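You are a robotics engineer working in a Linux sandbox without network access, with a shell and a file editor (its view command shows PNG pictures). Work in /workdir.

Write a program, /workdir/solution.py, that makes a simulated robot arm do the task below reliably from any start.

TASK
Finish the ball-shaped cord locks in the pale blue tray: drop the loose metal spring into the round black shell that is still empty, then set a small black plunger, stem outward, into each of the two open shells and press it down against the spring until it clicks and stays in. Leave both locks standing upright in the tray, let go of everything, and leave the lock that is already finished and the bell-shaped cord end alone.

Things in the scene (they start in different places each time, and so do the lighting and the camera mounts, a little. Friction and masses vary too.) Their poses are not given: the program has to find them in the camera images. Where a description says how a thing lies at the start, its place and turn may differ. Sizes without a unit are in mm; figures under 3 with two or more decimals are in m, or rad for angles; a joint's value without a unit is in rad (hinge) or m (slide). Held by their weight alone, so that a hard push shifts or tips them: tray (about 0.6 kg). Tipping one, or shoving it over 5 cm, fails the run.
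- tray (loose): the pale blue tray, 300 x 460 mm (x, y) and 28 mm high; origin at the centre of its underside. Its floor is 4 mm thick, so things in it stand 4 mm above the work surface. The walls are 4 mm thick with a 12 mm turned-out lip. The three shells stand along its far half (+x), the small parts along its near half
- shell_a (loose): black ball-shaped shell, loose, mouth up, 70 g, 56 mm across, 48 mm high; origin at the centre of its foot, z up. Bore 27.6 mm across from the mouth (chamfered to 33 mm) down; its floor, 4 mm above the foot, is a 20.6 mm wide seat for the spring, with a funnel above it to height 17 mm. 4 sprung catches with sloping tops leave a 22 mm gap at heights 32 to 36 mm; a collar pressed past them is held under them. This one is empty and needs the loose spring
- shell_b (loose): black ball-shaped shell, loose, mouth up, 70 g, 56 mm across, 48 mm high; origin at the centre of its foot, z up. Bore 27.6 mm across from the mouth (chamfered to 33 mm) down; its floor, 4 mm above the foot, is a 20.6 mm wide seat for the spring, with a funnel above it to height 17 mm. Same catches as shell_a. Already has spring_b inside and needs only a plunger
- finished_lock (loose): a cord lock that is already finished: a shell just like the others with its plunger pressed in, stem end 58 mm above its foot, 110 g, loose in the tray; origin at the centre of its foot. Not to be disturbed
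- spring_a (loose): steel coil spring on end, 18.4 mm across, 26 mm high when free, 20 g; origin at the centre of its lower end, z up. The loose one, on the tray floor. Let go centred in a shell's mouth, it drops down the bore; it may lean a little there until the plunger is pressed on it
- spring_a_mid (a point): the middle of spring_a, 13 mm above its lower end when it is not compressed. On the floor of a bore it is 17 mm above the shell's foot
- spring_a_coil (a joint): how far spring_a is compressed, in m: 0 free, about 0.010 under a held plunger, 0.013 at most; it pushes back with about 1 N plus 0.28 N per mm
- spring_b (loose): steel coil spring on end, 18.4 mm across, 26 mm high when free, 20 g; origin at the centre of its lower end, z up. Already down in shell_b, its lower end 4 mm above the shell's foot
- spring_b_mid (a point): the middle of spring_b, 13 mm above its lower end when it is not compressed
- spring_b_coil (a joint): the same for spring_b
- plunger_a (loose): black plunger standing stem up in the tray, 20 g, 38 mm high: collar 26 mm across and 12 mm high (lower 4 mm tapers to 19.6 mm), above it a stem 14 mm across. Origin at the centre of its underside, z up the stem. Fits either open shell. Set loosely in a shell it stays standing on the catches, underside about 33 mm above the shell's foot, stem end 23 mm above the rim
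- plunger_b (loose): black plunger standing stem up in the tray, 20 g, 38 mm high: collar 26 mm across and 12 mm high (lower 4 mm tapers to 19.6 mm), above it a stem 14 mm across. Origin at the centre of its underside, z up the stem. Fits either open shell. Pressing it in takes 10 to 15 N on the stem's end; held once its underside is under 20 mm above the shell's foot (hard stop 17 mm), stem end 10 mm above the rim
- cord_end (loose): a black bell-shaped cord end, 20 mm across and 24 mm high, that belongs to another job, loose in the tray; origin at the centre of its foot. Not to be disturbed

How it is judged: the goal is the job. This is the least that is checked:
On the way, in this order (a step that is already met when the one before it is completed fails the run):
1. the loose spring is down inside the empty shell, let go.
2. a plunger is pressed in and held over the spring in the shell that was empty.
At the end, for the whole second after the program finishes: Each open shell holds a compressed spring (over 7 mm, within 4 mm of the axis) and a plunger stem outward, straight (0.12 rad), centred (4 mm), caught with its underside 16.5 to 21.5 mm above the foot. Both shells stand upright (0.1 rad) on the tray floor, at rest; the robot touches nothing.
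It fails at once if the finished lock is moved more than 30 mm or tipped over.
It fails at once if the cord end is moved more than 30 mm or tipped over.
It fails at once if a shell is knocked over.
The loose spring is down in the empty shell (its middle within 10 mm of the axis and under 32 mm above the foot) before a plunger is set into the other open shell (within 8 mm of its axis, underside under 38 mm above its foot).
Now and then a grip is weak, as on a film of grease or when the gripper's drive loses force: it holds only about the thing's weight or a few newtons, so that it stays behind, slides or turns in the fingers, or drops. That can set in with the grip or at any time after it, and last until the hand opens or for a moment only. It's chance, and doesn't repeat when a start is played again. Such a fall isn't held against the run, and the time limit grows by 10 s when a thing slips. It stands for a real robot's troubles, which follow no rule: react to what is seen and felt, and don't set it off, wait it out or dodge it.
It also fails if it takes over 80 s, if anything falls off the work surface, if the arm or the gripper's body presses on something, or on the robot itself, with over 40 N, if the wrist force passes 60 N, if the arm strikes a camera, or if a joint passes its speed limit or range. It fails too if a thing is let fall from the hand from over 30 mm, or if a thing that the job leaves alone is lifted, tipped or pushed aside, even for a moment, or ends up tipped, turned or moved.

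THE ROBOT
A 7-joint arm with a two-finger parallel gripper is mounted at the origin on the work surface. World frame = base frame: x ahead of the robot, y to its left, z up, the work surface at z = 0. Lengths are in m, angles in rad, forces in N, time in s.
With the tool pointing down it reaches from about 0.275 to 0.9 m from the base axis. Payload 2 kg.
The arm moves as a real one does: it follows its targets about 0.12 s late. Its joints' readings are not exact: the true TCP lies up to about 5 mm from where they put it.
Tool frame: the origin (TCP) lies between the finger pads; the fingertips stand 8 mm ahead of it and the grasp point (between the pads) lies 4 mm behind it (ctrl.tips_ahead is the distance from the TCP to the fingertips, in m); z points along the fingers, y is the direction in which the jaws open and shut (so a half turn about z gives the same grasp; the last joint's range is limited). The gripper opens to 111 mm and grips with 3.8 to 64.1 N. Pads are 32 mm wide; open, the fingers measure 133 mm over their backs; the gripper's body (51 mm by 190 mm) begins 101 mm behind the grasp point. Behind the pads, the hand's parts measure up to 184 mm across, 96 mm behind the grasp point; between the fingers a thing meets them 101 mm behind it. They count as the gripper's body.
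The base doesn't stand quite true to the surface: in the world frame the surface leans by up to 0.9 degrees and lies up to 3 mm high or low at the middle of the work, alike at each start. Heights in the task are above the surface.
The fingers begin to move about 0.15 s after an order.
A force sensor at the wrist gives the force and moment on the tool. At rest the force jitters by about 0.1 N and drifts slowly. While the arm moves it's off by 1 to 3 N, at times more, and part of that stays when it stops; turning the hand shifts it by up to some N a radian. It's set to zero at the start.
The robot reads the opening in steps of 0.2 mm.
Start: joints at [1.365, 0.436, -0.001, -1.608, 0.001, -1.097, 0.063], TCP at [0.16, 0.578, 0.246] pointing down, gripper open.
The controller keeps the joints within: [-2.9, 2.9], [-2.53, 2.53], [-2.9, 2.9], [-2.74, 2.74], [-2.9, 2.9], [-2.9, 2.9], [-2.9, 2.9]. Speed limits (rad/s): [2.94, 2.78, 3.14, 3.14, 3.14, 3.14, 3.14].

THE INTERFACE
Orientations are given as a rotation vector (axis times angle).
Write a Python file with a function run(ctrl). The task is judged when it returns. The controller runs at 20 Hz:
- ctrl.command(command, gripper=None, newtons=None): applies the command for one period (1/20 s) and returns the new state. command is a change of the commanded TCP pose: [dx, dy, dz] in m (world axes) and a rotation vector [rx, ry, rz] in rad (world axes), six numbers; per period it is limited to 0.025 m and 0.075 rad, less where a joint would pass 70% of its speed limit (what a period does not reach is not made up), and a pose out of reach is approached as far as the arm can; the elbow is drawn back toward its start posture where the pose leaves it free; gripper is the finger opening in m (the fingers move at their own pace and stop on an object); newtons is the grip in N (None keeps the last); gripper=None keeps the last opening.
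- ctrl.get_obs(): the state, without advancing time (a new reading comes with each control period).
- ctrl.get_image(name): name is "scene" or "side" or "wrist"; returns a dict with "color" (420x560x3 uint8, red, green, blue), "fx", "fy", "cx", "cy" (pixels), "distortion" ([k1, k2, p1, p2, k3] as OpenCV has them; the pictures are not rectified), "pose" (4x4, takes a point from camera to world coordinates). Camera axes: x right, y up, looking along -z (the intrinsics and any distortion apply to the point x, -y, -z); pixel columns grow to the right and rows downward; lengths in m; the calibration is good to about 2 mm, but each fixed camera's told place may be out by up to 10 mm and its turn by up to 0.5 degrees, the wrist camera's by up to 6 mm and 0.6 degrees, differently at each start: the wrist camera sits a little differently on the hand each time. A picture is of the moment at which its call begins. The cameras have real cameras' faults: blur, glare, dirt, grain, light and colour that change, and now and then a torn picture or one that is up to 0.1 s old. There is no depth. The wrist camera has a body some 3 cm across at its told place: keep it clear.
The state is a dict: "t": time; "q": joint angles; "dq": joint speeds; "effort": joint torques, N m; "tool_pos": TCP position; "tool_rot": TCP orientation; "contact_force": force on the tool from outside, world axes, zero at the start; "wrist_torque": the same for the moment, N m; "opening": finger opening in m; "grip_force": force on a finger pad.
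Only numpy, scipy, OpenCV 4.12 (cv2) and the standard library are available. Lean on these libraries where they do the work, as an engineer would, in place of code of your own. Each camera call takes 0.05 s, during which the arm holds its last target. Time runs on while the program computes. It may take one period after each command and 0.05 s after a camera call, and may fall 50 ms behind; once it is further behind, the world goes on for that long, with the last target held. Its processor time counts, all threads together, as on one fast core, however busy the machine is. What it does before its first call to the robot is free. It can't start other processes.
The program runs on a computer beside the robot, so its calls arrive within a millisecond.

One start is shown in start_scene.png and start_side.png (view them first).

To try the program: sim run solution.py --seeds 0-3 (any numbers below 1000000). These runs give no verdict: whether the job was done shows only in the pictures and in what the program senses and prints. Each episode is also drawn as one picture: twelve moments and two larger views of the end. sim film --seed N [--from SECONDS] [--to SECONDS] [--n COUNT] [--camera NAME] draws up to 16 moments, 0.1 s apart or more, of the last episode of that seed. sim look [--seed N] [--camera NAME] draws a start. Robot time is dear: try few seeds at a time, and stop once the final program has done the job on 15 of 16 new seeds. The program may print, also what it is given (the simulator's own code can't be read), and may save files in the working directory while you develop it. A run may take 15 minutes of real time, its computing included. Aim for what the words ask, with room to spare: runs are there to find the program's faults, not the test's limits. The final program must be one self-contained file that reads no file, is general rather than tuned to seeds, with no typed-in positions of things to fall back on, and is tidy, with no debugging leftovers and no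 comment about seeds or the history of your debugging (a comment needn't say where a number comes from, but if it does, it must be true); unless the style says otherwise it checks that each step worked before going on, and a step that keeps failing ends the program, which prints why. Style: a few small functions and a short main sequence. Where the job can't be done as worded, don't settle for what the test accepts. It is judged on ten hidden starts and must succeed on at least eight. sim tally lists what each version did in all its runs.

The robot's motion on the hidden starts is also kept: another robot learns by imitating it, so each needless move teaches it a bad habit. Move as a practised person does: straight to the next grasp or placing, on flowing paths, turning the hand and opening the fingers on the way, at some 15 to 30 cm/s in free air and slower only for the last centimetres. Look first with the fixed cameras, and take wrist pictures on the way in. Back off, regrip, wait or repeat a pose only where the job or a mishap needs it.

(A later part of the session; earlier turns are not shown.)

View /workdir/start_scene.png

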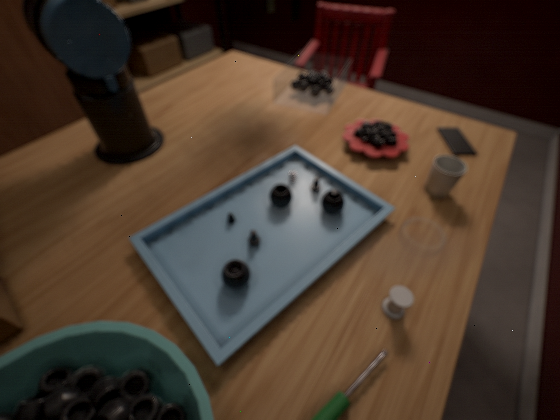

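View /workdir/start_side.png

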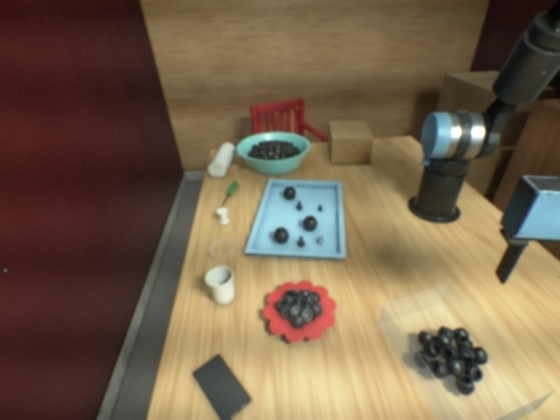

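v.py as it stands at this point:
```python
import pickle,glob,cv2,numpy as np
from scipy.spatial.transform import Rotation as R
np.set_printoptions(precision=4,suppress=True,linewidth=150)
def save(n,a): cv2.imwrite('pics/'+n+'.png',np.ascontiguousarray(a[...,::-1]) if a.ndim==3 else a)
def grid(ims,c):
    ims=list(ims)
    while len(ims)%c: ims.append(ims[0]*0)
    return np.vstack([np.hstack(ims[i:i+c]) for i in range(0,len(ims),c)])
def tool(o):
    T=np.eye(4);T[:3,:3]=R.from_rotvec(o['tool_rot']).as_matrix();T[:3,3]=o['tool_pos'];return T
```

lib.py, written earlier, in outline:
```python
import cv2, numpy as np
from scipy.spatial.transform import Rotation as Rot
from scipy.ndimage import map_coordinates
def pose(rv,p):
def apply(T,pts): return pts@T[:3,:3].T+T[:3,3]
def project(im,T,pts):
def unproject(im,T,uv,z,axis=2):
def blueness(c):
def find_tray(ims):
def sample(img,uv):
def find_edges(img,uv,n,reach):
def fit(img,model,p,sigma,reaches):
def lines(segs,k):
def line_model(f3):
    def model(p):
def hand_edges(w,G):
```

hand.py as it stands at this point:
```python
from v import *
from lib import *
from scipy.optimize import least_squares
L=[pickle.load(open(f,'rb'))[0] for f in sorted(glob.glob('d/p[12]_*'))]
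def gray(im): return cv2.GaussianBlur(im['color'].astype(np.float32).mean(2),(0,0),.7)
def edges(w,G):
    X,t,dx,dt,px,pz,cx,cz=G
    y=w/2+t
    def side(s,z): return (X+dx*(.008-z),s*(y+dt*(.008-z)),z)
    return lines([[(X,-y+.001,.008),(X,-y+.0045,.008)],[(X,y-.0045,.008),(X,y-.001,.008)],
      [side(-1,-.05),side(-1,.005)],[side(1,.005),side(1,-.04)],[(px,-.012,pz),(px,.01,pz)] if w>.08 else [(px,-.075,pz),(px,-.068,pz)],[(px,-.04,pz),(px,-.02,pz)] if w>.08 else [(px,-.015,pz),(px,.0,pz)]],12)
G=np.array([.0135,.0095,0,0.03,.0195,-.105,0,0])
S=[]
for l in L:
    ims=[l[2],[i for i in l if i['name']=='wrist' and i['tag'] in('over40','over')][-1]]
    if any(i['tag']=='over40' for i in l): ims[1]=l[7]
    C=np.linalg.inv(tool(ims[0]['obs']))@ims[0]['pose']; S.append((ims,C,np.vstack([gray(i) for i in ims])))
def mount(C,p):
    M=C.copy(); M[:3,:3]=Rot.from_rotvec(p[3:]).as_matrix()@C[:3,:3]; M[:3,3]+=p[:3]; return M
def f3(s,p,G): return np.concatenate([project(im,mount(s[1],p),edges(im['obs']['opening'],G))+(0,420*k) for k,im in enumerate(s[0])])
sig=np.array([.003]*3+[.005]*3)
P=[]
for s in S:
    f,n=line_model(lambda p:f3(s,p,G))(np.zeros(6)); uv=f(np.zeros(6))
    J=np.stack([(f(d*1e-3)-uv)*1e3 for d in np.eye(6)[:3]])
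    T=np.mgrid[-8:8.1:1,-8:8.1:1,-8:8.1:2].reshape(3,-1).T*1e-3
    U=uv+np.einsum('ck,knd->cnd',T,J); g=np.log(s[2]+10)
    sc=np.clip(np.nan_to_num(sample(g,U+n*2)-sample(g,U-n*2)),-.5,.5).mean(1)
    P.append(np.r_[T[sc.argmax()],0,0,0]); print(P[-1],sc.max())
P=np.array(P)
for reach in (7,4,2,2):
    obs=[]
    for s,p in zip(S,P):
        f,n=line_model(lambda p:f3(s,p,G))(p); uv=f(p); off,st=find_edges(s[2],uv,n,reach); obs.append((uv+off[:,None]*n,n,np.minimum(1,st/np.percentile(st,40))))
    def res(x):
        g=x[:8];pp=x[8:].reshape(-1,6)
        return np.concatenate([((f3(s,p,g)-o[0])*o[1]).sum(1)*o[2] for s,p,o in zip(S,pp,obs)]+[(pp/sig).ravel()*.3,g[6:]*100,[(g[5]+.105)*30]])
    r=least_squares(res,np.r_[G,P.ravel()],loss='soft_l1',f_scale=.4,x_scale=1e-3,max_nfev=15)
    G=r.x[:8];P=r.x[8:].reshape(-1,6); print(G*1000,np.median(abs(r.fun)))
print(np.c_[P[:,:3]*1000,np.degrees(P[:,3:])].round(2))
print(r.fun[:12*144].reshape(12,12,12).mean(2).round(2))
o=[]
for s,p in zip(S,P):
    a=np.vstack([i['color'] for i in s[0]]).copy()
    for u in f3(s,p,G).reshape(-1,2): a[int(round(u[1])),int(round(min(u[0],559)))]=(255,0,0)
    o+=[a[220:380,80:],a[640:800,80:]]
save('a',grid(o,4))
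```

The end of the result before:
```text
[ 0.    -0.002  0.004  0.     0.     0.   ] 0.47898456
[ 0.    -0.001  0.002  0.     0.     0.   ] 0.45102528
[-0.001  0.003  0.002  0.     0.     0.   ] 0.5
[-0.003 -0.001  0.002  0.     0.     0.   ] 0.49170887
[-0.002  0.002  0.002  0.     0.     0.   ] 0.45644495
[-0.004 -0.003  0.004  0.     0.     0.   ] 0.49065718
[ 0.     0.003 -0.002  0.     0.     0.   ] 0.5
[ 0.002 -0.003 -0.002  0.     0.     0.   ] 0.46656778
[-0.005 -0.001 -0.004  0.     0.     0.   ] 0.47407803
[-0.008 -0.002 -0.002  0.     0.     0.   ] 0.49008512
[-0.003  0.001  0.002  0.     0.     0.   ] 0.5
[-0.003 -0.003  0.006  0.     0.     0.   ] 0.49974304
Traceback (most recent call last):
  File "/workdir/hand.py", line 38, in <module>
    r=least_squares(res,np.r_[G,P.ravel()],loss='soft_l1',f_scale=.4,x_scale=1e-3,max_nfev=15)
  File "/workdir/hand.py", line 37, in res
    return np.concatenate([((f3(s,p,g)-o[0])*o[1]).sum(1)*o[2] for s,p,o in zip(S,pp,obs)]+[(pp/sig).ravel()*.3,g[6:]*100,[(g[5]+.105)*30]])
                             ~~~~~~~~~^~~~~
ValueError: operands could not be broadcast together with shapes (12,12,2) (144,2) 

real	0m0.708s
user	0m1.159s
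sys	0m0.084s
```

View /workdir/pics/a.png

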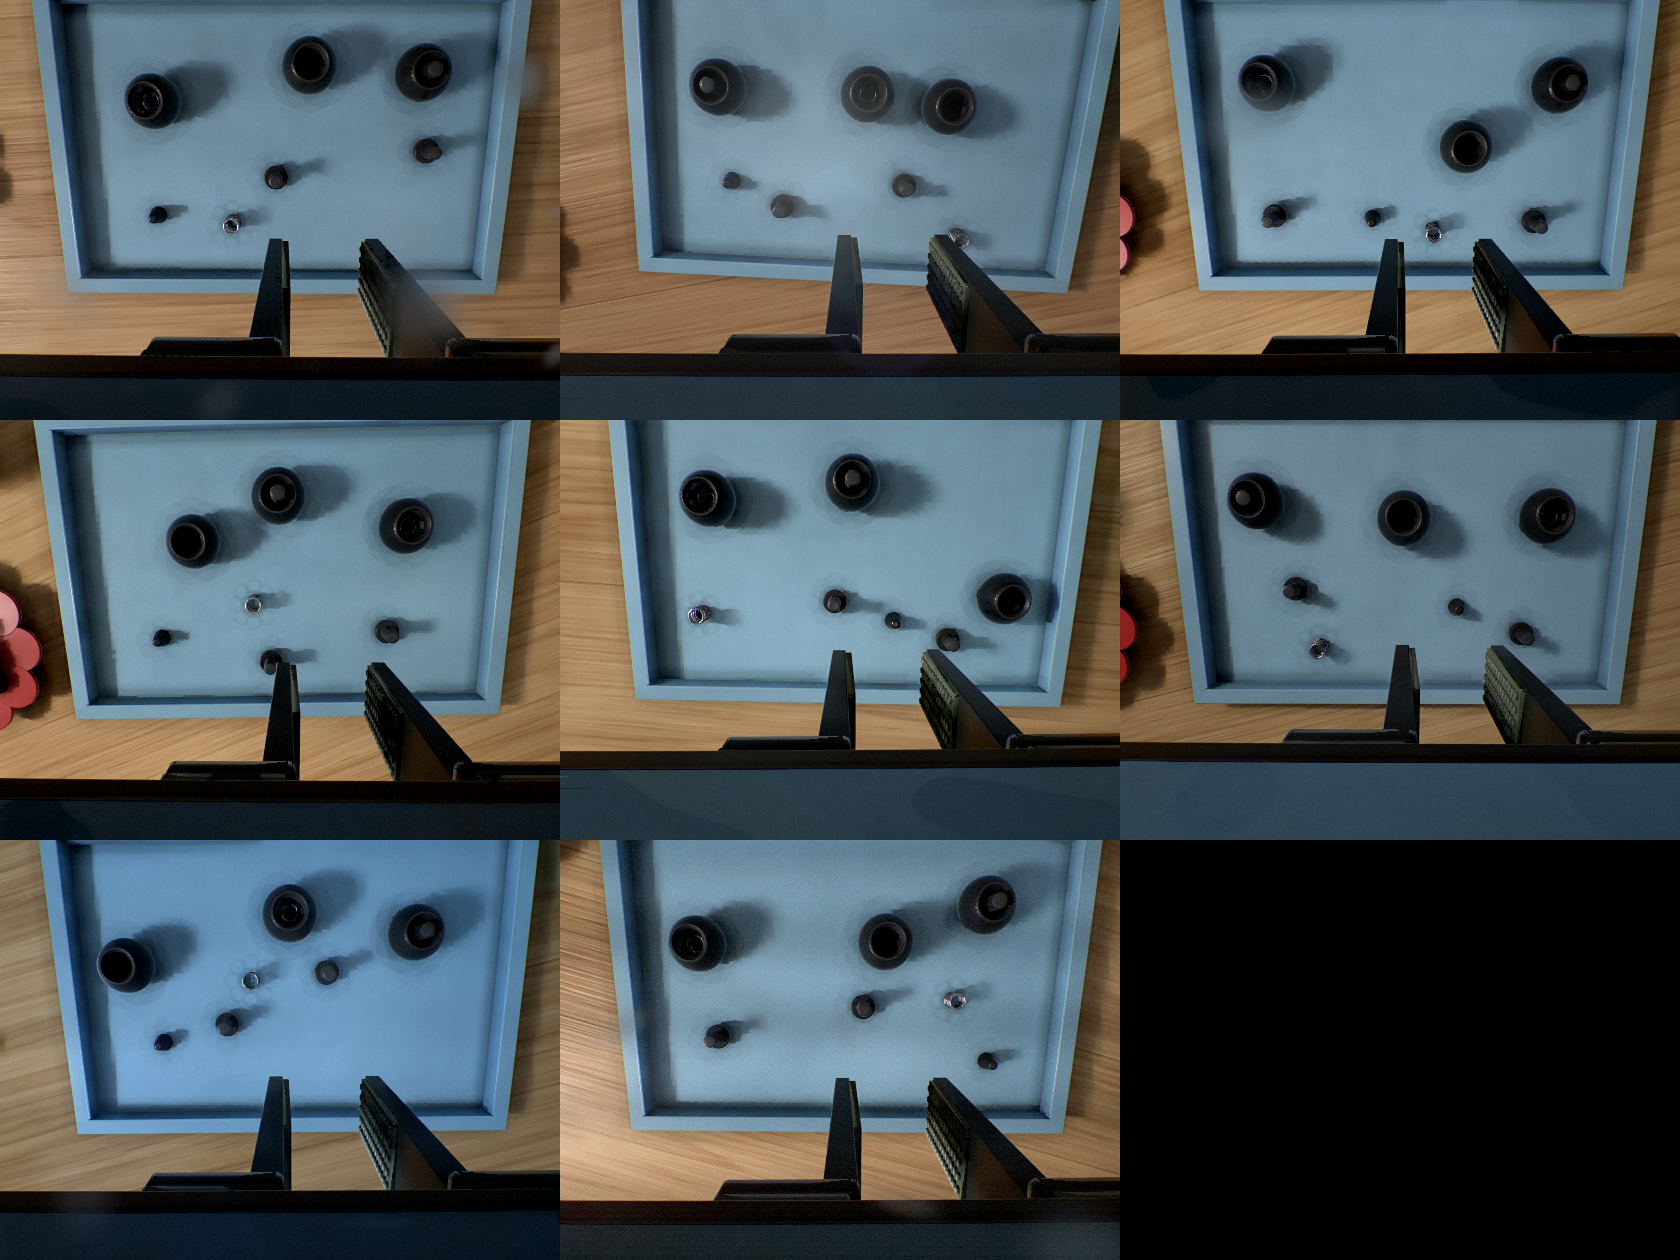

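```bash
cd /workdir; sed -i 's/((f3(s,p,g)-o\[0\])/((f3(s,p,g).reshape(-1,2)-o[0])/; s/\[(px,-.075,pz),(px,-.068,pz)\]/[(px,-.079,pz),(px,-.07,pz)]/; s/\[(px,-.015,pz),(px,.0,pz)\]/[(px,-.012,pz),(px,.006,pz)]/' hand.py; time python3 hand.py
```

View /workdir/pics/a.png

```text
[ 0.    -0.002  0.004  0.     0.     0.   ] 0.47561842
[ 0.    -0.001  0.002  0.     0.     0.   ] 0.4388094
[-0.001  0.004  0.002  0.     0.     0.   ] 0.49768257
[-0.004 -0.001  0.004  0.     0.     0.   ] 0.48052263
[-0.002  0.001  0.002  0.     0.     0.   ] 0.44403726
[-0.004 -0.003  0.004  0.     0.     0.   ] 0.4739232
[ 0.     0.003 -0.002  0.     0.     0.   ] 0.5
[ 0.002 -0.003 -0.002  0.     0.     0.   ] 0.4656272
[-0.004 -0.001 -0.004  0.     0.     0.   ] 0.45782936
[-0.008 -0.002 -0.002  0.     0.     0.   ] 0.469331
[-0.003  0.001  0.002  0.     0.     0.   ] 0.5
[-0.003 -0.003  0.006  0.     0.     0.   ] 0.49974304
[  15.5559    9.3999    1.429    24.4646   24.8071 -111.4463   -0.       -0.    ] 0.0937840852570837
[  15.5443    9.4181    2.1137   23.8845   26.3346 -113.9446    0.        0.    ] 0.08106973667541256
[  15.5422    9.4123    2.1642   23.9456   25.9085 -113.2659   -0.        0.    ] 0.07115790614329155
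[  15.5381    9.4155    2.1283   23.9632   25.9214 -113.2965   -0.        0.    ] 0.07530222821569275
[[ 1.92 -2.46  1.37 -0.24  0.07  0.3 ]
 [ 3.23 -0.33 -1.02  0.45 -0.05 -0.2 ]
 [ 1.    3.97  0.57 -0.01  0.06  0.24]
 [-1.73 -1.07  2.46 -0.22  0.06  0.02]
 [ 0.16  2.85  1.01  0.55  0.06 -0.18]
 [-0.36 -1.85  1.98  0.32 -0.4   0.08]
 [ 2.34  3.04 -3.07 -0.21 -0.13  0.12]
 [ 3.32 -0.97 -2.35  0.53  0.01 -0.07]
 [-2.71  0.24 -4.86  0.1   0.07  0.38]
 [-5.39 -2.   -2.12  0.07 -0.13 -0.3 ]
 [-1.53  2.13  1.02  0.19  0.2   0.33]
 [-1.17 -2.34  4.2  -0.12  0.08  0.14]]
[[ 0.19  0.07 -0.04  0.05 -0.03  0.13 -0.08 -0.2   0.03 -0.04 -0.06 -0.  ]
 [-0.01 -0.09 -0.02  0.04  0.02  0.08  0.14 -0.03  0.02 -0.03 -0.1   0.01]
 [ 0.09  0.01 -0.06  0.06  0.08 -0.3   0.07 -0.24  0.06 -0.04  0.07  0.16]
 [-0.03 -0.05 -0.05  0.05  0.03  0.13  0.1  -0.02  0.06 -0.02 -0.02 -0.11]
 [-0.07 -0.19 -0.04  0.02  0.08  0.2   0.35 -0.02  0.05 -0.01 -0.14 -0.05]
 [ 0.02 -0.04 -0.    0.04  0.01  0.05  0.05 -0.03 -0.02 -0.09 -0.05  0.03]
 [-0.18 -0.13  0.04 -0.    0.03  0.05 -0.01  0.34 -0.01  0.    0.03 -0.1 ]
 [ 0.07  0.2  -0.05  0.   -0.05  0.07 -0.01 -0.32  0.16  0.04  0.    0.01]
 [ 0.28  0.04 -0.02  0.06  0.07  0.16  0.03 -0.36 -0.   -0.03 -0.14 -0.  ]
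 [ 0.05  0.18  0.   -0.01 -0.08  0.09 -0.03 -0.23 -0.    0.   -0.02  0.07]
 [ 0.08 -0.05  0.02 -0.03 -0.    0.07 -0.15  0.11 -0.02  0.01 -0.04 -0.01]
 [-0.25 -0.04  0.07 -0.12 -0.07 -0.19 -0.    0.34 -0.05  0.07  0.12  0.16]]

real	0m3.995s
user	0m11.755s
sys	0m0.134s
```

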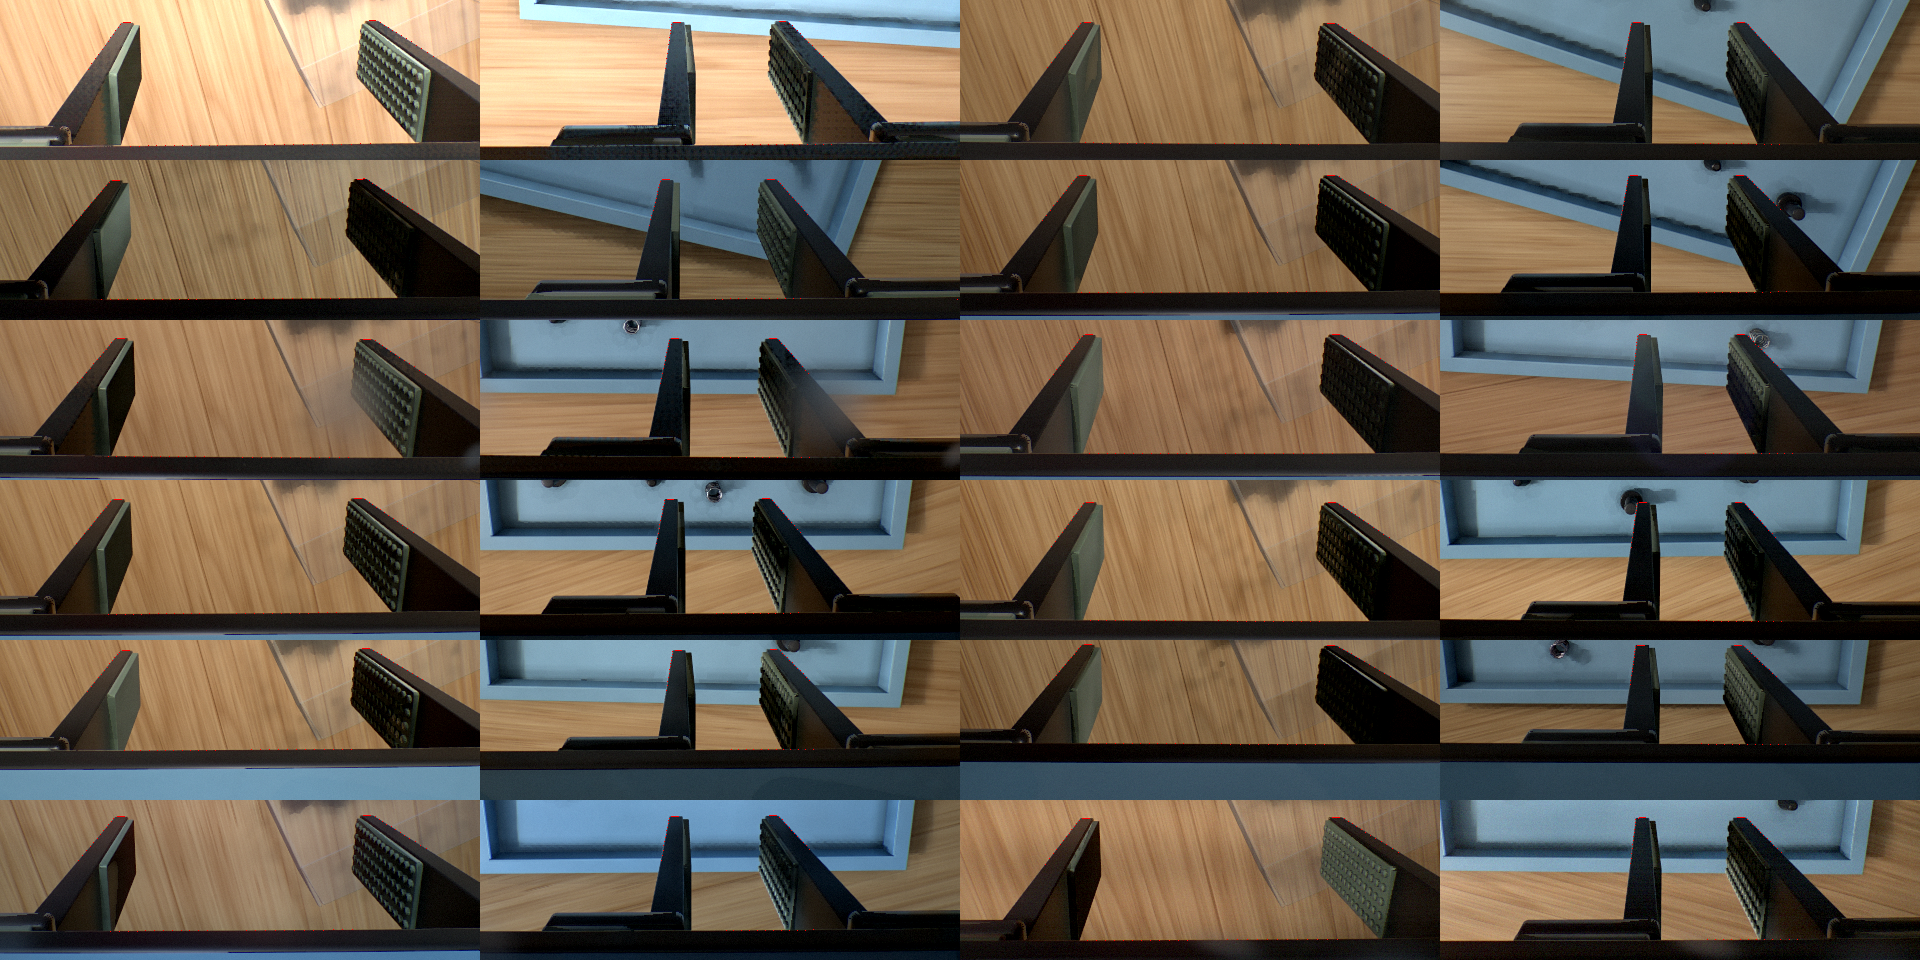

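```bash
cd /workdir; cat >> lib.py <<'E'

def gray(im): return cv2.GaussianBlur(im['color'].astype(np.float32).mean(2),(0,0),.7)
def tool_pose(o): return pose(o['tool_rot'],o['tool_pos'])
def hand_edges(w):
    def side(s,z,inset=0): return (.0156,s*(w/2+.0094+.024*(.008-z)-inset),z)
    return lines([[side(-1,.008,.001),side(-1,.008,.0045)],[side(1,.008,.0045),side(1,.008,.001)],
      [side(-1,-.05),side(-1,.005)],[side(1,.005),side(1,-.04)],[(.0259,-.012,-.1133),(.0259,.008,-.1133)]],12)
def calibrate(ims):
    C=np.linalg.inv(tool_pose(ims[0]['obs']))@ims[0]['pose']
    def mount(p):
        M=C.copy(); M[:3,:3]=Rot.from_rotvec(p[3:]).as_matrix()@C[:3,:3]; M[:3,3]+=p[:3]; return M
    E=[hand_edges(im['obs']['opening']) for im in ims]
    model=line_model(lambda p:np.concatenate([project(im,mount(p),e)+(0,420*k) for k,(im,e) in enumerate(zip(ims,E))]))
    g=np.vstack([gray(i) for i in ims])
    f,n=model(np.zeros(6)); uv=f(np.zeros(6))
    J=np.stack([(f(d*1e-3)-uv)*1e3 for d in np.eye(6)[:3]])
    T=np.mgrid[-8:8.1:1,-8:8.1:1,-8:8.1:2].reshape(3,-1).T*1e-3
    U=uv+np.tensordot(T,J,1); lg=np.log(g+10)
    sc=np.clip(np.nan_to_num(sample(lg,U+n*2)-sample(lg,U-n*2)),-.5,.5).mean(1)
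    p,info=fit(g,model,np.r_[T[sc.argmax()],0,0,0],[.02]*3+[.02]*3,(5,2,2))
    return mount(p),p,info
def tray_pose(p): return pose([p[4],p[5],0],[p[0],p[1],p[3]])@pose([0,0,p[2]],[0,0,0])
def fit_tray(im,T,guess,a=.15,b=.23):
    E=lines([[(-a+.01,b,.028),(a-.05,b,.028)],[(a-.05,-b,.028),(-a+.01,-b,.028)],[(-a,-b+.01,.028),(-a,-.09,.028)],[(-a,.04,.028),(-a,b-.01,.028)]],30)
    model=line_model(lambda p:project(im,T,apply(tray_pose(p),E)))
    img=-cv2.GaussianBlur(blueness(im['color']),(0,0),.7)
    return fit(img,model,[*guess,0,0,0],[.1,.1,.3,.03,.03,.03],(30,8,3,2))
def rings(profile,k=60):
    t=np.linspace(0,2*np.pi,k,endpoint=False)
    return np.concatenate([np.c_[r*np.cos(t),r*np.sin(t),np.full(k,z)] for r,z in profile])*1e-3
ang=np.linspace(0,2*np.pi,48,endpoint=False); DIRS=np.c_[np.cos(ang),np.sin(ang)]
def solid_model(im,T,pts,place):
    def model(p):
        i=(project(im,T,apply(place(p),pts))@DIRS.T).argmax(0)
        return (lambda q:project(im,T,apply(place(q),pts[i]))),DIRS
    return model
E
cat > t1.py <<'E'
from v import *
from lib import *
import time
for f in sorted(glob.glob('d/p2_*')):
    l,_,g=pickle.load(open(f,'rb'))
    ov=[i for i in l if i['tag']=='over']
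    t=time.time();M,p,info=calibrate([l[2],ov[-1]]);t=time.time()-t
    print(np.r_[p[:3]*1e3,np.degrees(p[3:])].round(2),round(t,3), 'start only',(lambda p:np.r_[p[:3]*1e3,np.degrees(p[3:])].round(2))(calibrate([l[2]])[1]))
    for im in [l[6]]+ov:
      q,info=fit_tray(im,tool(im['obs'])@M,g)
      print('    ',np.r_[q[:2]*1e3,np.degrees(q[2]),q[3]*1e3,np.degrees(q[4:])].round(2),np.median(abs(info['res'])).round(2))
E
python3 t1.py
```

```text
[-0.08  2.4   1.17  0.4   0.12 -0.19] 0.035 start only [ 0.1   2.49  1.08  0.43  0.06 -0.2 ]
     [612.72 -21.22  -3.86  26.02  -0.16  -0.07] 0.09
     [613.26 -21.45  -3.86  25.83  -0.18  -0.05] 0.05
     [613.36 -21.34  -3.84  25.77  -0.22  -0.04] 0.05
     [613.36 -20.79  -3.76  25.88  -0.48   0.03] 0.08
[-0.61 -2.14  2.17  0.22 -0.32  0.07] 0.019 start only [-0.59 -2.29  2.17  0.18 -0.33  0.05]
     [629.21 -58.86 -15.15  25.92  -0.15  -0.05] 0.06
     [629.88 -59.02 -15.12  25.69  -0.27   0.05] 0.1
     [629.92 -58.81 -15.09  25.63  -0.34   0.08] 0.1
     [630.   -58.74 -15.09  25.7   -0.36   0.06] 0.11
[ 2.14  3.34 -3.03 -0.11 -0.07  0.12] 0.018 start only [ 2.29  3.2  -3.1  -0.15 -0.12  0.12]
     [538.74  11.95 -20.09  26.97   0.1   -0.14] 0.08
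     [539.49  11.92 -19.95  26.6   -0.39  -0.  ] 0.06
     [539.31  12.23 -19.99  26.65  -0.18   0.04] 0.1
     [539.51  12.54 -19.98  26.63  -0.34   0.03] 0.03
[ 3.03 -0.96 -2.22  0.52  0.1  -0.07] 0.019 start only [ 2.86 -1.15 -2.1   0.47  0.15 -0.09]
     [539.56  41.93 -22.95  26.56  -0.12  -0.15] 0.1
     [540.07  41.73 -22.93  26.47  -0.17  -0.01] 0.12
     [540.18  41.99 -22.9   26.45  -0.28   0.02] 0.11
     [540.19  42.05 -22.88  26.49  -0.3   -0.01] 0.11
[-2.98 -0.08 -4.63 -0.01  0.15  0.39] 0.018 start only [-3.03  0.01 -4.62  0.    0.18  0.4 ]
     [542.72 -50.58   2.39  27.09   0.04   0.04] 0.09
     [543.07 -50.37   2.49  26.67  -0.22   0.09] 0.1
     [543.05 -50.16   2.52  26.66  -0.31   0.07] 0.1
     [543.08 -49.94   2.56  26.64  -0.39   0.06] 0.1
[-5.62 -1.96 -2.01  0.08 -0.06 -0.3 ] 0.019 start only [-5.74 -2.15 -1.91  0.03 -0.02 -0.33]
     [566.13  15.96 -15.81  26.3    0.05  -0.13] 0.1
     [566.74  15.83 -15.79  26.03  -0.08  -0.05] 0.05
     [566.88  16.16 -15.75  26.02  -0.22  -0.03] 0.05
     [566.96  16.42 -15.73  26.15  -0.32   0.05] 0.08
[-1.81  1.99  1.18  0.14  0.29  0.33] 0.019 start only [-1.71  2.18  1.1   0.18  0.27  0.37]
     [545.45 -42.87 -15.66  26.55  -0.11  -0.08] 0.04
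     [546.1  -42.91 -15.59  26.33  -0.28   0.06] 0.07
     [546.2  -42.58 -15.55  26.26  -0.41   0.1 ] 0.07
     [546.22 -42.58 -15.55  26.36  -0.4    0.1 ] 0.13
[-1.31 -1.95  4.22  0.01  0.13  0.15] 0.019 start only [-1.29 -2.17  4.19 -0.03  0.12  0.13]
     [538.76  -3.95  15.29  26.15  -0.02   0.12] 0.12
     [539.    -3.86  15.38  25.86  -0.19   0.1 ] 0.1
     [539.18  -3.67  15.41  25.84  -0.25   0.09] 0.15
     [538.98  -3.63  15.41  25.83  -0.27   0.07] 0.07
```

```bash
cd /workdir; sed -i 's/a=.15,b=.23/a=.162,b=.242/' lib.py; cat >> lib.py <<'E'
SHELL=[(28*np.sqrt(1-((z-24)/31.5)**2),z) for z in range(0,49,3)]
SHAPES=dict(shell=rings(SHELL),plunger=rings([(9.8,0),(13,4),(13,12),(7,38)]),cord=rings([(10,0),(10,4),(4.5,24)]),spring=rings([(9.2,0.7),(9.2,25.3)]))
def maps(im):
    c=im['color'].astype(np.float32); g=cv2.GaussianBlur(c[...,1]+c[...,2],(0,0),.7)
    s=cv2.resize(g,None,fx=.125,fy=.125,interpolation=cv2.INTER_AREA)
    bg=cv2.resize(cv2.blur(cv2.morphologyEx(s,cv2.MORPH_CLOSE,np.ones((17,17))),(5,5)),g.shape[::-1])
    shade=g/bg
    r=cv2.GaussianBlur(c[...,0],(0,0),.5); k=cv2.getStructuringElement(cv2.MORPH_ELLIPSE,(5,5))
    wire=(cv2.morphologyEx(r,cv2.MORPH_CLOSE,k)-cv2.morphologyEx(r,cv2.MORPH_OPEN,k))/bg*2
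    return shade,wire
E
cat > t2.py <<'E'
from v import *
from lib import *
import time
o=[]
for f in sorted(glob.glob('d/p2_*'))[:8:2]:
    l,_,g=pickle.load(open(f,'rb'))
    for im in (l[9],l[-2]):
        s,w=maps(im); o+=[np.clip(s*220,0,255).astype(np.uint8)[:300],np.clip(w*600,0,255).astype(np.uint8)[:300],np.clip(blueness(im['color'])*500+60,0,255).astype(np.uint8)[:300]]
save('a',grid(o,3))
E
python3 t2.py; python3 t1.py | sed -n '4~5p'
```

View /workdir/pics/a.png

```text
     [615.94 -21.21  -3.8    4.69  -0.3    0.  ] 0.07
     [632.59 -60.74 -15.11   4.63  -0.33   0.06] 0.11
     [541.54  10.59 -20.05   5.47  -0.03   0.05] 0.11
     [542.32  41.19 -22.89   5.32  -0.31   0.02] 0.11
     [546.12 -50.63   2.52   5.26  -0.3    0.08] 0.08
     [569.7   15.03 -15.74   4.87  -0.22   0.  ] 0.07
     [548.72 -43.65 -15.54   5.22  -0.43   0.13] 0.08
     [542.09  -3.63  15.37   4.9   -0.12   0.16] 0.13
```

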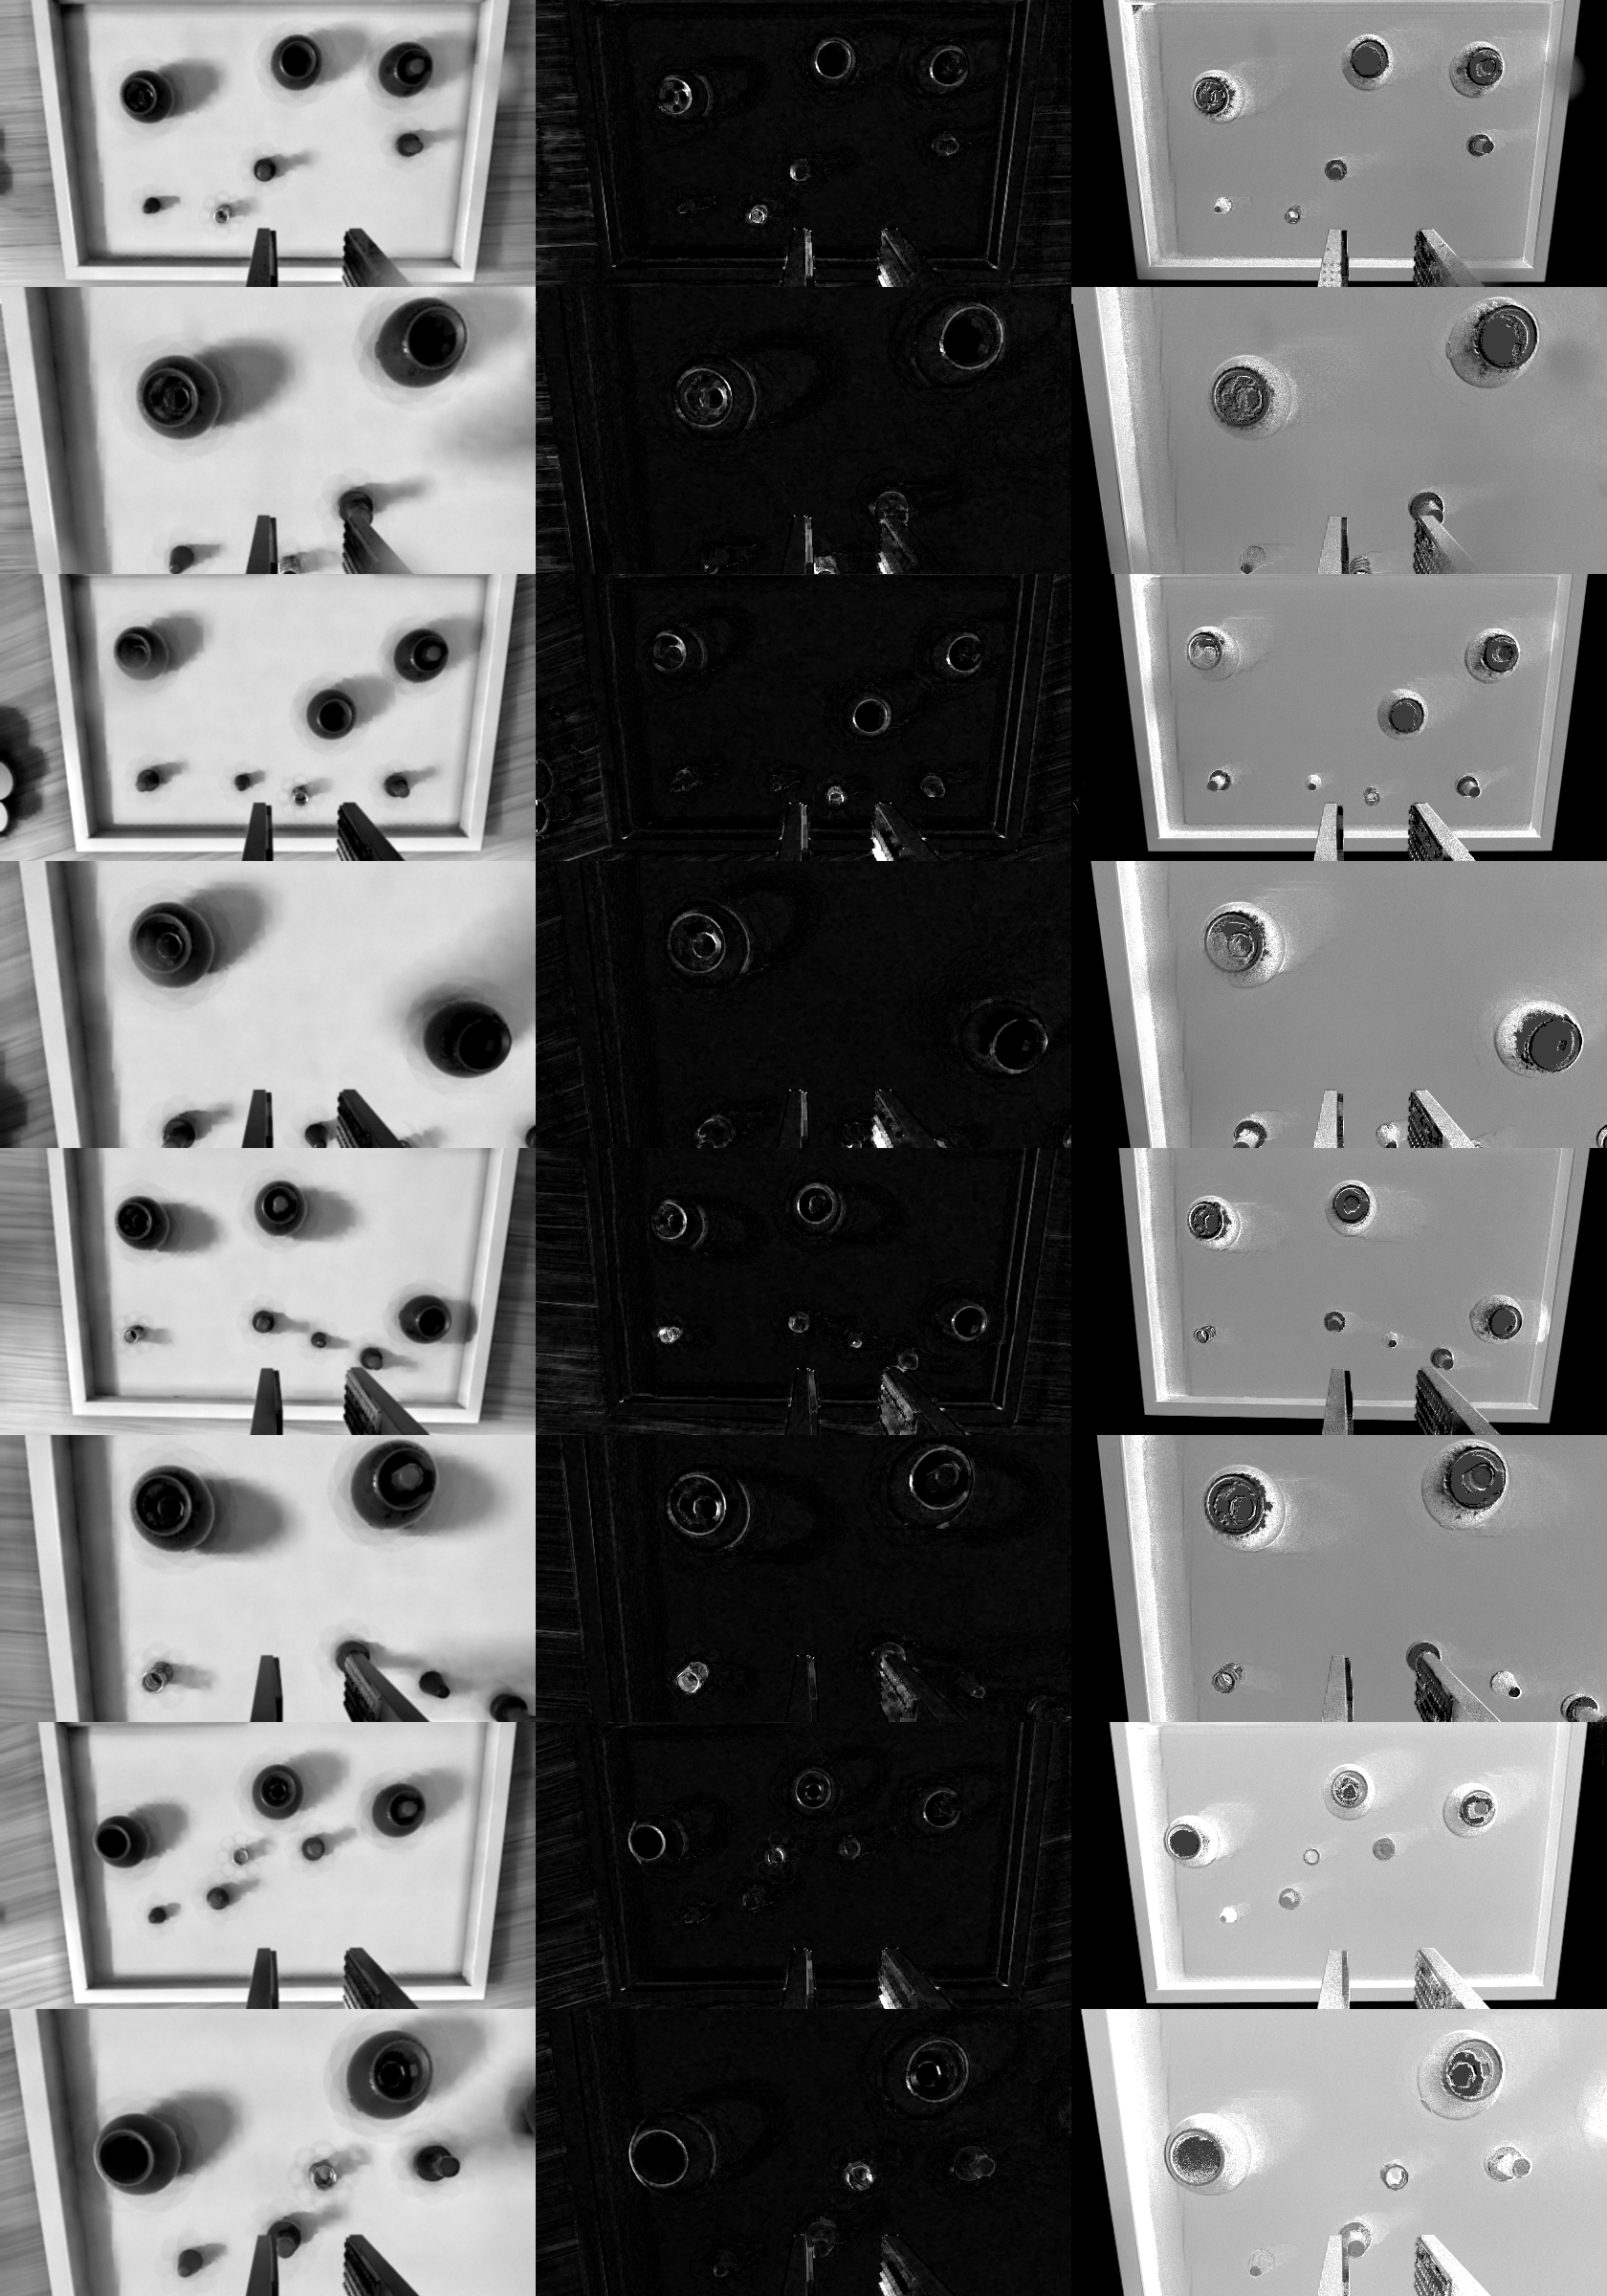

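```bash
cd /workdir; cat >> lib.py <<'E'
def disc(r): return cv2.getStructuringElement(cv2.MORPH_ELLIPSE,(2*r+1,2*r+1))
def maps(im):
    c=im['color'].astype(np.float32); g=cv2.GaussianBlur(c[...,1]+c[...,2],(0,0),.7)
    s=cv2.resize(g,None,fx=.125,fy=.125,interpolation=cv2.INTER_AREA)
    bg=cv2.resize(cv2.blur(cv2.morphologyEx(s,cv2.MORPH_CLOSE,np.ones((17,17))),(5,5)),g.shape[::-1])
    r=cv2.GaussianBlur(c[...,0],(0,0),.5)
    wire=(cv2.morphologyEx(r,cv2.MORPH_CLOSE,disc(2))-cv2.morphologyEx(r,cv2.MORPH_OPEN,disc(2)))/bg*2
    steel=cv2.morphologyEx(cv2.GaussianBlur(c[...,2]-c[...,0],(0,0),.7)/bg*4-wire*.5,cv2.MORPH_OPEN,disc(4))
    return dict(shade=g/bg,wire=wire,steel=steel)
STEP=.002
GX,GY=np.mgrid[-.14:.1401:STEP,-.22:.2201:STEP]
def top_view(im,T,F,img,z,fill):
    return np.nan_to_num(sample(img,project(im,T,apply(F,np.dstack([GX,GY,np.full_like(GX,z)])))),nan=fill)
def blobness(top,r):
    d=np.hypot(*np.mgrid[-20:21,-20:21])*STEP
    inner=d<r; ring=(d>r+.002)&(d<r+.008)
    return cv2.filter2D(top,-1,(inner/inner.sum()-ring/ring.sum()).astype(np.float32))
def peaks(score,n,r,free):
    out=[]
    for _ in range(n):
        i=np.unravel_index(np.where(free,score,-9).argmax(),score.shape); out.append((np.array([GX[i],GY[i]]),score[i]))
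        free&=np.hypot(GX-GX[i],GY-GY[i])>r
    return out
def locate(im,T,F,m,kind,xy,reaches=(6,3,2)):
    model=solid_model(im,T,SHAPES[kind],lambda p:F@pose([0,0,0],[*p,0]))
    return fit(m['steel' if kind=='spring' else 'shade'],model,xy,[.01,.01],reaches)
def bore(im,T,F,m,xy):
    def disc_at(img,r,z): return sample(img,project(im,T,apply(F,rings([(k,z) for k in r],24)+[*xy,0]))[None])[0]
    stem=np.median(disc_at(m['shade'],(1,3,5),58))
    pts=rings([(k,30) for k in (6.5,7.5,8.5,9.5)],36)+[*xy,0]
    eye=apply(np.linalg.inv(F),T[:3,3]); at_rim=pts+(eye-pts)*((.048-pts[:,2])/(eye[2]-pts[:,2]))[:,None]
    seen=np.hypot(*(at_rim[:,:2]-xy).T)<.012
    w=sample(m['wire'],project(im,T,apply(F,pts[seen]))[None])[0]
    dark=np.percentile(disc_at(m['shade'],(3,6,9,12),48),15)
    return stem-dark,np.mean(w),np.median(w)
E
cat > t3.py <<'E'
from v import *
from lib import *
import time
o=[]
for f in sorted(glob.glob('d/p2_*')):
    l,_,g=pickle.load(open(f,'rb'))
    ov=[i for i in l if i['tag']=='over']; im=ov[-1]
    M,_,_=calibrate([l[2],im]); T=tool(im['obs'])@M
    t=time.time()
    q,_=fit_tray(im,T,g); F=tray_pose(q)@pose([0,0,0],[0,0,.004])
    m=maps(im); free=(abs(GX)<.13)&(abs(GY)<.21)
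    sh=peaks(blobness(-top_view(im,T,F,m['shade'],.024,1),.027),3,.045,free)
    sp=peaks(blobness(top_view(im,T,F,m['wire'],.013,0),.010),2,.022,free.copy())
    free&=np.hypot(GX-sp[0][0][0],GY-sp[0][0][1])>.022
    sm=peaks(blobness(-top_view(im,T,F,m['shade'],.010,1),.011),4,.026,free)
    print(f,'t',round(time.time()-t,3),[round(float(s),2) for _,s in sh],[round(float(s),2) for _,s in sp],[round(float(s),2) for _,s in sm])
    things=[('shell',x) for x,_ in sh]+[('spring',sp[0][0])]
    for x,_ in sm[:3]:
        sc={}
        for k in('plunger','cord'):
            p,i=locate(im,T,F,m,k,x); sc[k]=(i['st']*np.exp(-i['off']**2)).mean()
        things.append((max(sc,key=sc.get),x)); print('   ',{k:round(float(v),3) for k,v in sc.items()},end='')
    print()
    views=[im]+[i for i in l if i['tag']=='low']; ms=[maps(i) for i in views]
    for k,x in things:
        p0=None;s=''
        for vi,mi in zip(views,ms):
            Ti=tool(vi['obs'])@M
            u=project(vi,Ti,apply(F,np.r_[x,.015]))
            if not(20<u[0]<540 and 20<u[1]<235): s+=' '*32; continue
            p,i=locate(vi,Ti,F,mi,k,x if p0 is None else p0)
            if p0 is None:p0=p
            s+='%6.1f %6.1f off%5.2f mad%4.2f | '%(*((p-p0)*1e3 if vi is not im else p*1e3),np.median(i['off']),np.median(abs(i['off'])))
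            if k=='spring':
              for src in (vi['color'],np.dstack([np.clip(mi['steel']*200+60,0,255).astype(np.uint8)]*3)):
                a=cv2.resize(cv2.getRectSubPix(src,(50,50),tuple(u)),None,fx=4,fy=4,interpolation=cv2.INTER_CUBIC)
                for e in i['uv']: cv2.circle(a,tuple(((e-u+25)*4).astype(int)),1,(255,0,0),-1)
                o.append(a)
        print('   %8s'%k,s,np.round(bore(im,T,F,m,p0),3) if k=='shell' else '')
save('a',grid(o,8))
E
python3 t3.py
```

View /workdir/pics/a.png

```text
d/p2_10041.pkl t 0.021 [0.6, 0.59, 0.56] [0.14, 0.09] [0.61, 0.51, 0.51, 0.46]
    {'plunger': 0.047, 'cord': 0.181}    {'plunger': 0.153, 'cord': 0.11}    {'plunger': 0.194, 'cord': 0.091}
      shell   81.6  -30.7 off-0.96 mad0.96 |   -0.6    2.3 off-0.03 mad1.01 |    1.2    0.8 off-0.36 mad1.10 |  [0. 0. 0.]
      shell   47.8  127.8 off-0.10 mad0.81 |   -0.9    2.0 off-0.07 mad1.04 |                                  [0.01  0.112 0.07 ]
      shell   75.1 -143.9 off-0.73 mad0.73 |                                    0.7    2.0 off-0.32 mad0.76 |  [0.249 0.008 0.004]
     spring  -83.4   53.7 off-0.38 mad0.40 |                                                                  
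       cord  -75.8  139.1 off-0.41 mad0.41 |                                                                  
    plunger                                                                                                  
    plunger  -31.9    4.6 off-0.29 mad0.31 |   -0.7    2.5 off-0.55 mad1.12 |                                  
d/p2_10044.pkl t 0.022 [0.52, 0.44, 0.43] [0.13, 0.06] [0.46, 0.38, 0.37, 0.34]
    {'plunger': 0.039, 'cord': 0.131}    {'plunger': 0.119, 'cord': 0.088}    {'plunger': 0.128, 'cord': 0.043}
      shell   40.4  147.2 off-0.18 mad0.66 |   -1.6    2.0 off-0.15 mad0.95 |                                  [0.245 0.016 0.015]
      shell   33.5  -83.4 off-0.75 mad1.13 |                                    1.0    2.3 off-0.24 mad1.35 |  [0.001 0.025 0.026]
      shell   40.9   -3.1 off-0.85 mad0.90 |   -0.9    2.0 off-0.40 mad0.90 |    1.8    0.7 off-0.30 mad0.58 |  [0.006 0.053 0.042]
     spring                                                                                                  
       cord  -57.3  141.7 off-0.35 mad0.39 |                                                                  
    plunger                                                                                                  
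    plunger  -51.5  -49.1 off-0.22 mad0.22 |                                                                  
d/p2_10047.pkl t 0.02 [0.58, 0.58, 0.48] [0.13, 0.06] [0.59, 0.52, 0.49, 0.49]
    {'plunger': 0.037, 'cord': 0.15}    {'plunger': 0.157, 'cord': 0.132}    {'plunger': 0.154, 'cord': 0.111}
      shell   60.8 -151.4 off-0.92 mad0.92 |                                    2.2    3.3 off-0.95 mad1.95 |  [0.242 0.009 0.004]
      shell   -0.1  -58.3 off-0.58 mad0.58 |   -0.4    3.8 off-0.81 mad1.45 |                                  [0. 0. 0.]
      shell   63.0  144.7 off-0.18 mad0.69 |   -1.2    1.4 off-0.09 mad0.66 |                                  [0.052 0.077 0.036]
     spring  -96.0  -25.4 off-0.50 mad0.51 |                                                                  
       cord  -82.6   42.8 off-0.45 mad0.56 |                                                                  
    plunger                                                                                                  
    plunger                                                                                                  
d/p2_10050.pkl t 0.021 [0.6, 0.58, 0.56] [0.13, 0.09] [0.61, 0.45, 0.43, 0.42]
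    {'plunger': 0.04, 'cord': 0.189}    {'plunger': 0.16, 'cord': 0.099}    {'plunger': 0.167, 'cord': 0.08}
      shell   35.0   91.2 off-0.15 mad0.82 |   -0.9    1.9 off-0.02 mad0.51 |                                  [0.    0.001 0.   ]
      shell   46.6 -127.3 off-0.92 mad0.92 |                                    1.3    1.7 off-0.51 mad1.08 |  [0.03  0.042 0.018]
      shell   77.3    2.8 off-1.39 mad1.39 |   -1.1    2.1 off-0.59 mad1.10 |    2.1   -0.9 off-0.60 mad1.18 |  [0.282 0.027 0.002]
     spring  -32.0   33.1 off-0.45 mad0.45 |                                                                  
       cord  -71.9  140.5 off-0.46 mad0.46 |                                                                  
    plunger                                                                                                  
    plunger  -66.7 -114.1 off-0.46 mad0.46 |                                                                  
d/p2_6411.pkl t 0.02 [0.6, 0.57, 0.55] [0.19, 0.09] [0.52, 0.51, 0.48, 0.41]
    {'plunger': 0.056, 'cord': 0.157}    {'plunger': 0.142, 'cord': 0.113}    {'plunger': 0.193, 'cord': 0.091}
      shell   57.2  145.8 off 0.05 mad0.73 |   -0.8    2.1 off 0.89 mad1.48 |                                  [0.023 0.036 0.016]
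      shell  -38.1 -164.6 off-1.49 mad1.49 |                                                                  [0.001 0.    0.   ]
      shell   74.4    0.1 off-0.47 mad0.77 |   -0.9    2.6 off-0.13 mad0.76 |    1.6    0.9 off-0.11 mad0.83 |  [0.278 0.025 0.003]
     spring  -64.1  167.1 off-0.55 mad0.58 |                                                                  
       cord  -69.3  -50.1 off-0.38 mad0.41 |                                                                  
    plunger                                                                                                  
    plunger  -47.5   16.8 off-0.34 mad0.35 |                                                                  
d/p2_6413.pkl t 0.019 [0.61, 0.6, 0.58] [0.1, 0.06] [0.56, 0.53, 0.5, 0.5]
    {'plunger': 0.071, 'cord': 0.168}    {'plunger': 0.137, 'cord': 0.135}    {'plunger': 0.168, 'cord': 0.069}
      shell   57.2  151.5 off-0.07 mad0.65 |   -1.4    1.9 off-0.12 mad0.65 |                                  [0.257 0.004 0.   ]
      shell   40.1    2.4 off-0.62 mad0.62 |   -1.4    3.1 off-0.84 mad1.03 |    1.4    0.2 off-0.33 mad1.07 |  [0. 0. 0.]
      shell   41.7 -142.5 off-1.02 mad1.02 |                                    1.0    0.6 off-0.15 mad0.92 |  [0.019 0.036 0.005]
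     spring  -98.8   98.2 off-0.65 mad0.65 |                                                                  
       cord  -54.2  -56.8 off-0.26 mad0.31 |                                                                  
    plunger                                                                                                  
    plunger  -83.0 -128.6 off-0.46 mad0.46 |                                                                  
d/p2_6415.pkl t 0.02 [0.56, 0.55, 0.5] [0.07, 0.05] [0.59, 0.49, 0.47, 0.44]
    {'plunger': 0.059, 'cord': 0.158}    {'plunger': 0.14, 'cord': 0.108}    {'plunger': 0.141, 'cord': 0.067}
      shell   71.6   -2.0 off-1.04 mad1.04 |   -0.1    2.4 off-0.36 mad1.37 |    1.9    0.5 off-0.34 mad0.81 |  [0.002 0.049 0.033]
      shell   53.1 -128.7 off-0.85 mad0.85 |                                    1.5    2.4 off-0.61 mad1.39 |  [0.267 0.015 0.008]
      shell   24.8  163.8 off 0.31 mad1.29 |   -0.7    1.4 off 0.29 mad1.46 |                                  [0.    0.023 0.   ]
     spring    6.8   39.9 off-0.46 mad0.46 |   -0.7    2.6 off-0.77 mad0.89 |                                  
       cord  -61.3  141.7 off-0.42 mad0.51 |                                                                  
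    plunger                                                                                                  
    plunger  -40.6   68.2 off-0.39 mad0.45 |                                                                  
d/p2_6416.pkl t 0.019 [0.55, 0.54, 0.52] [0.1, 0.08] [0.57, 0.49, 0.47, 0.46]
    {'plunger': 0.076, 'cord': 0.197}    {'plunger': 0.15, 'cord': 0.12}    {'plunger': 0.12, 'cord': 0.063}
      shell   44.2  -37.2 off-0.65 mad0.65 |   -0.3    2.0 off-0.05 mad0.50 |    1.6    0.9 off-0.30 mad0.40 |  [0.002 0.004 0.003]
      shell   41.0  151.4 off 0.03 mad0.82 |   -0.5    1.8 off-0.07 mad0.91 |                                  [0.017 0.094 0.065]
      shell   78.9 -133.4 off-0.92 mad1.04 |                                    2.0    2.3 off-1.22 mad1.54 |  [0.254 0.023 0.015]
     spring  -15.5 -112.8 off-0.53 mad0.54 |                                                                  
       cord  -83.7 -157.1 off-0.38 mad0.39 |                                                                  
    plunger                                                                                                  
    plunger  -56.5  142.2 off-0.27 mad0.42 |
```

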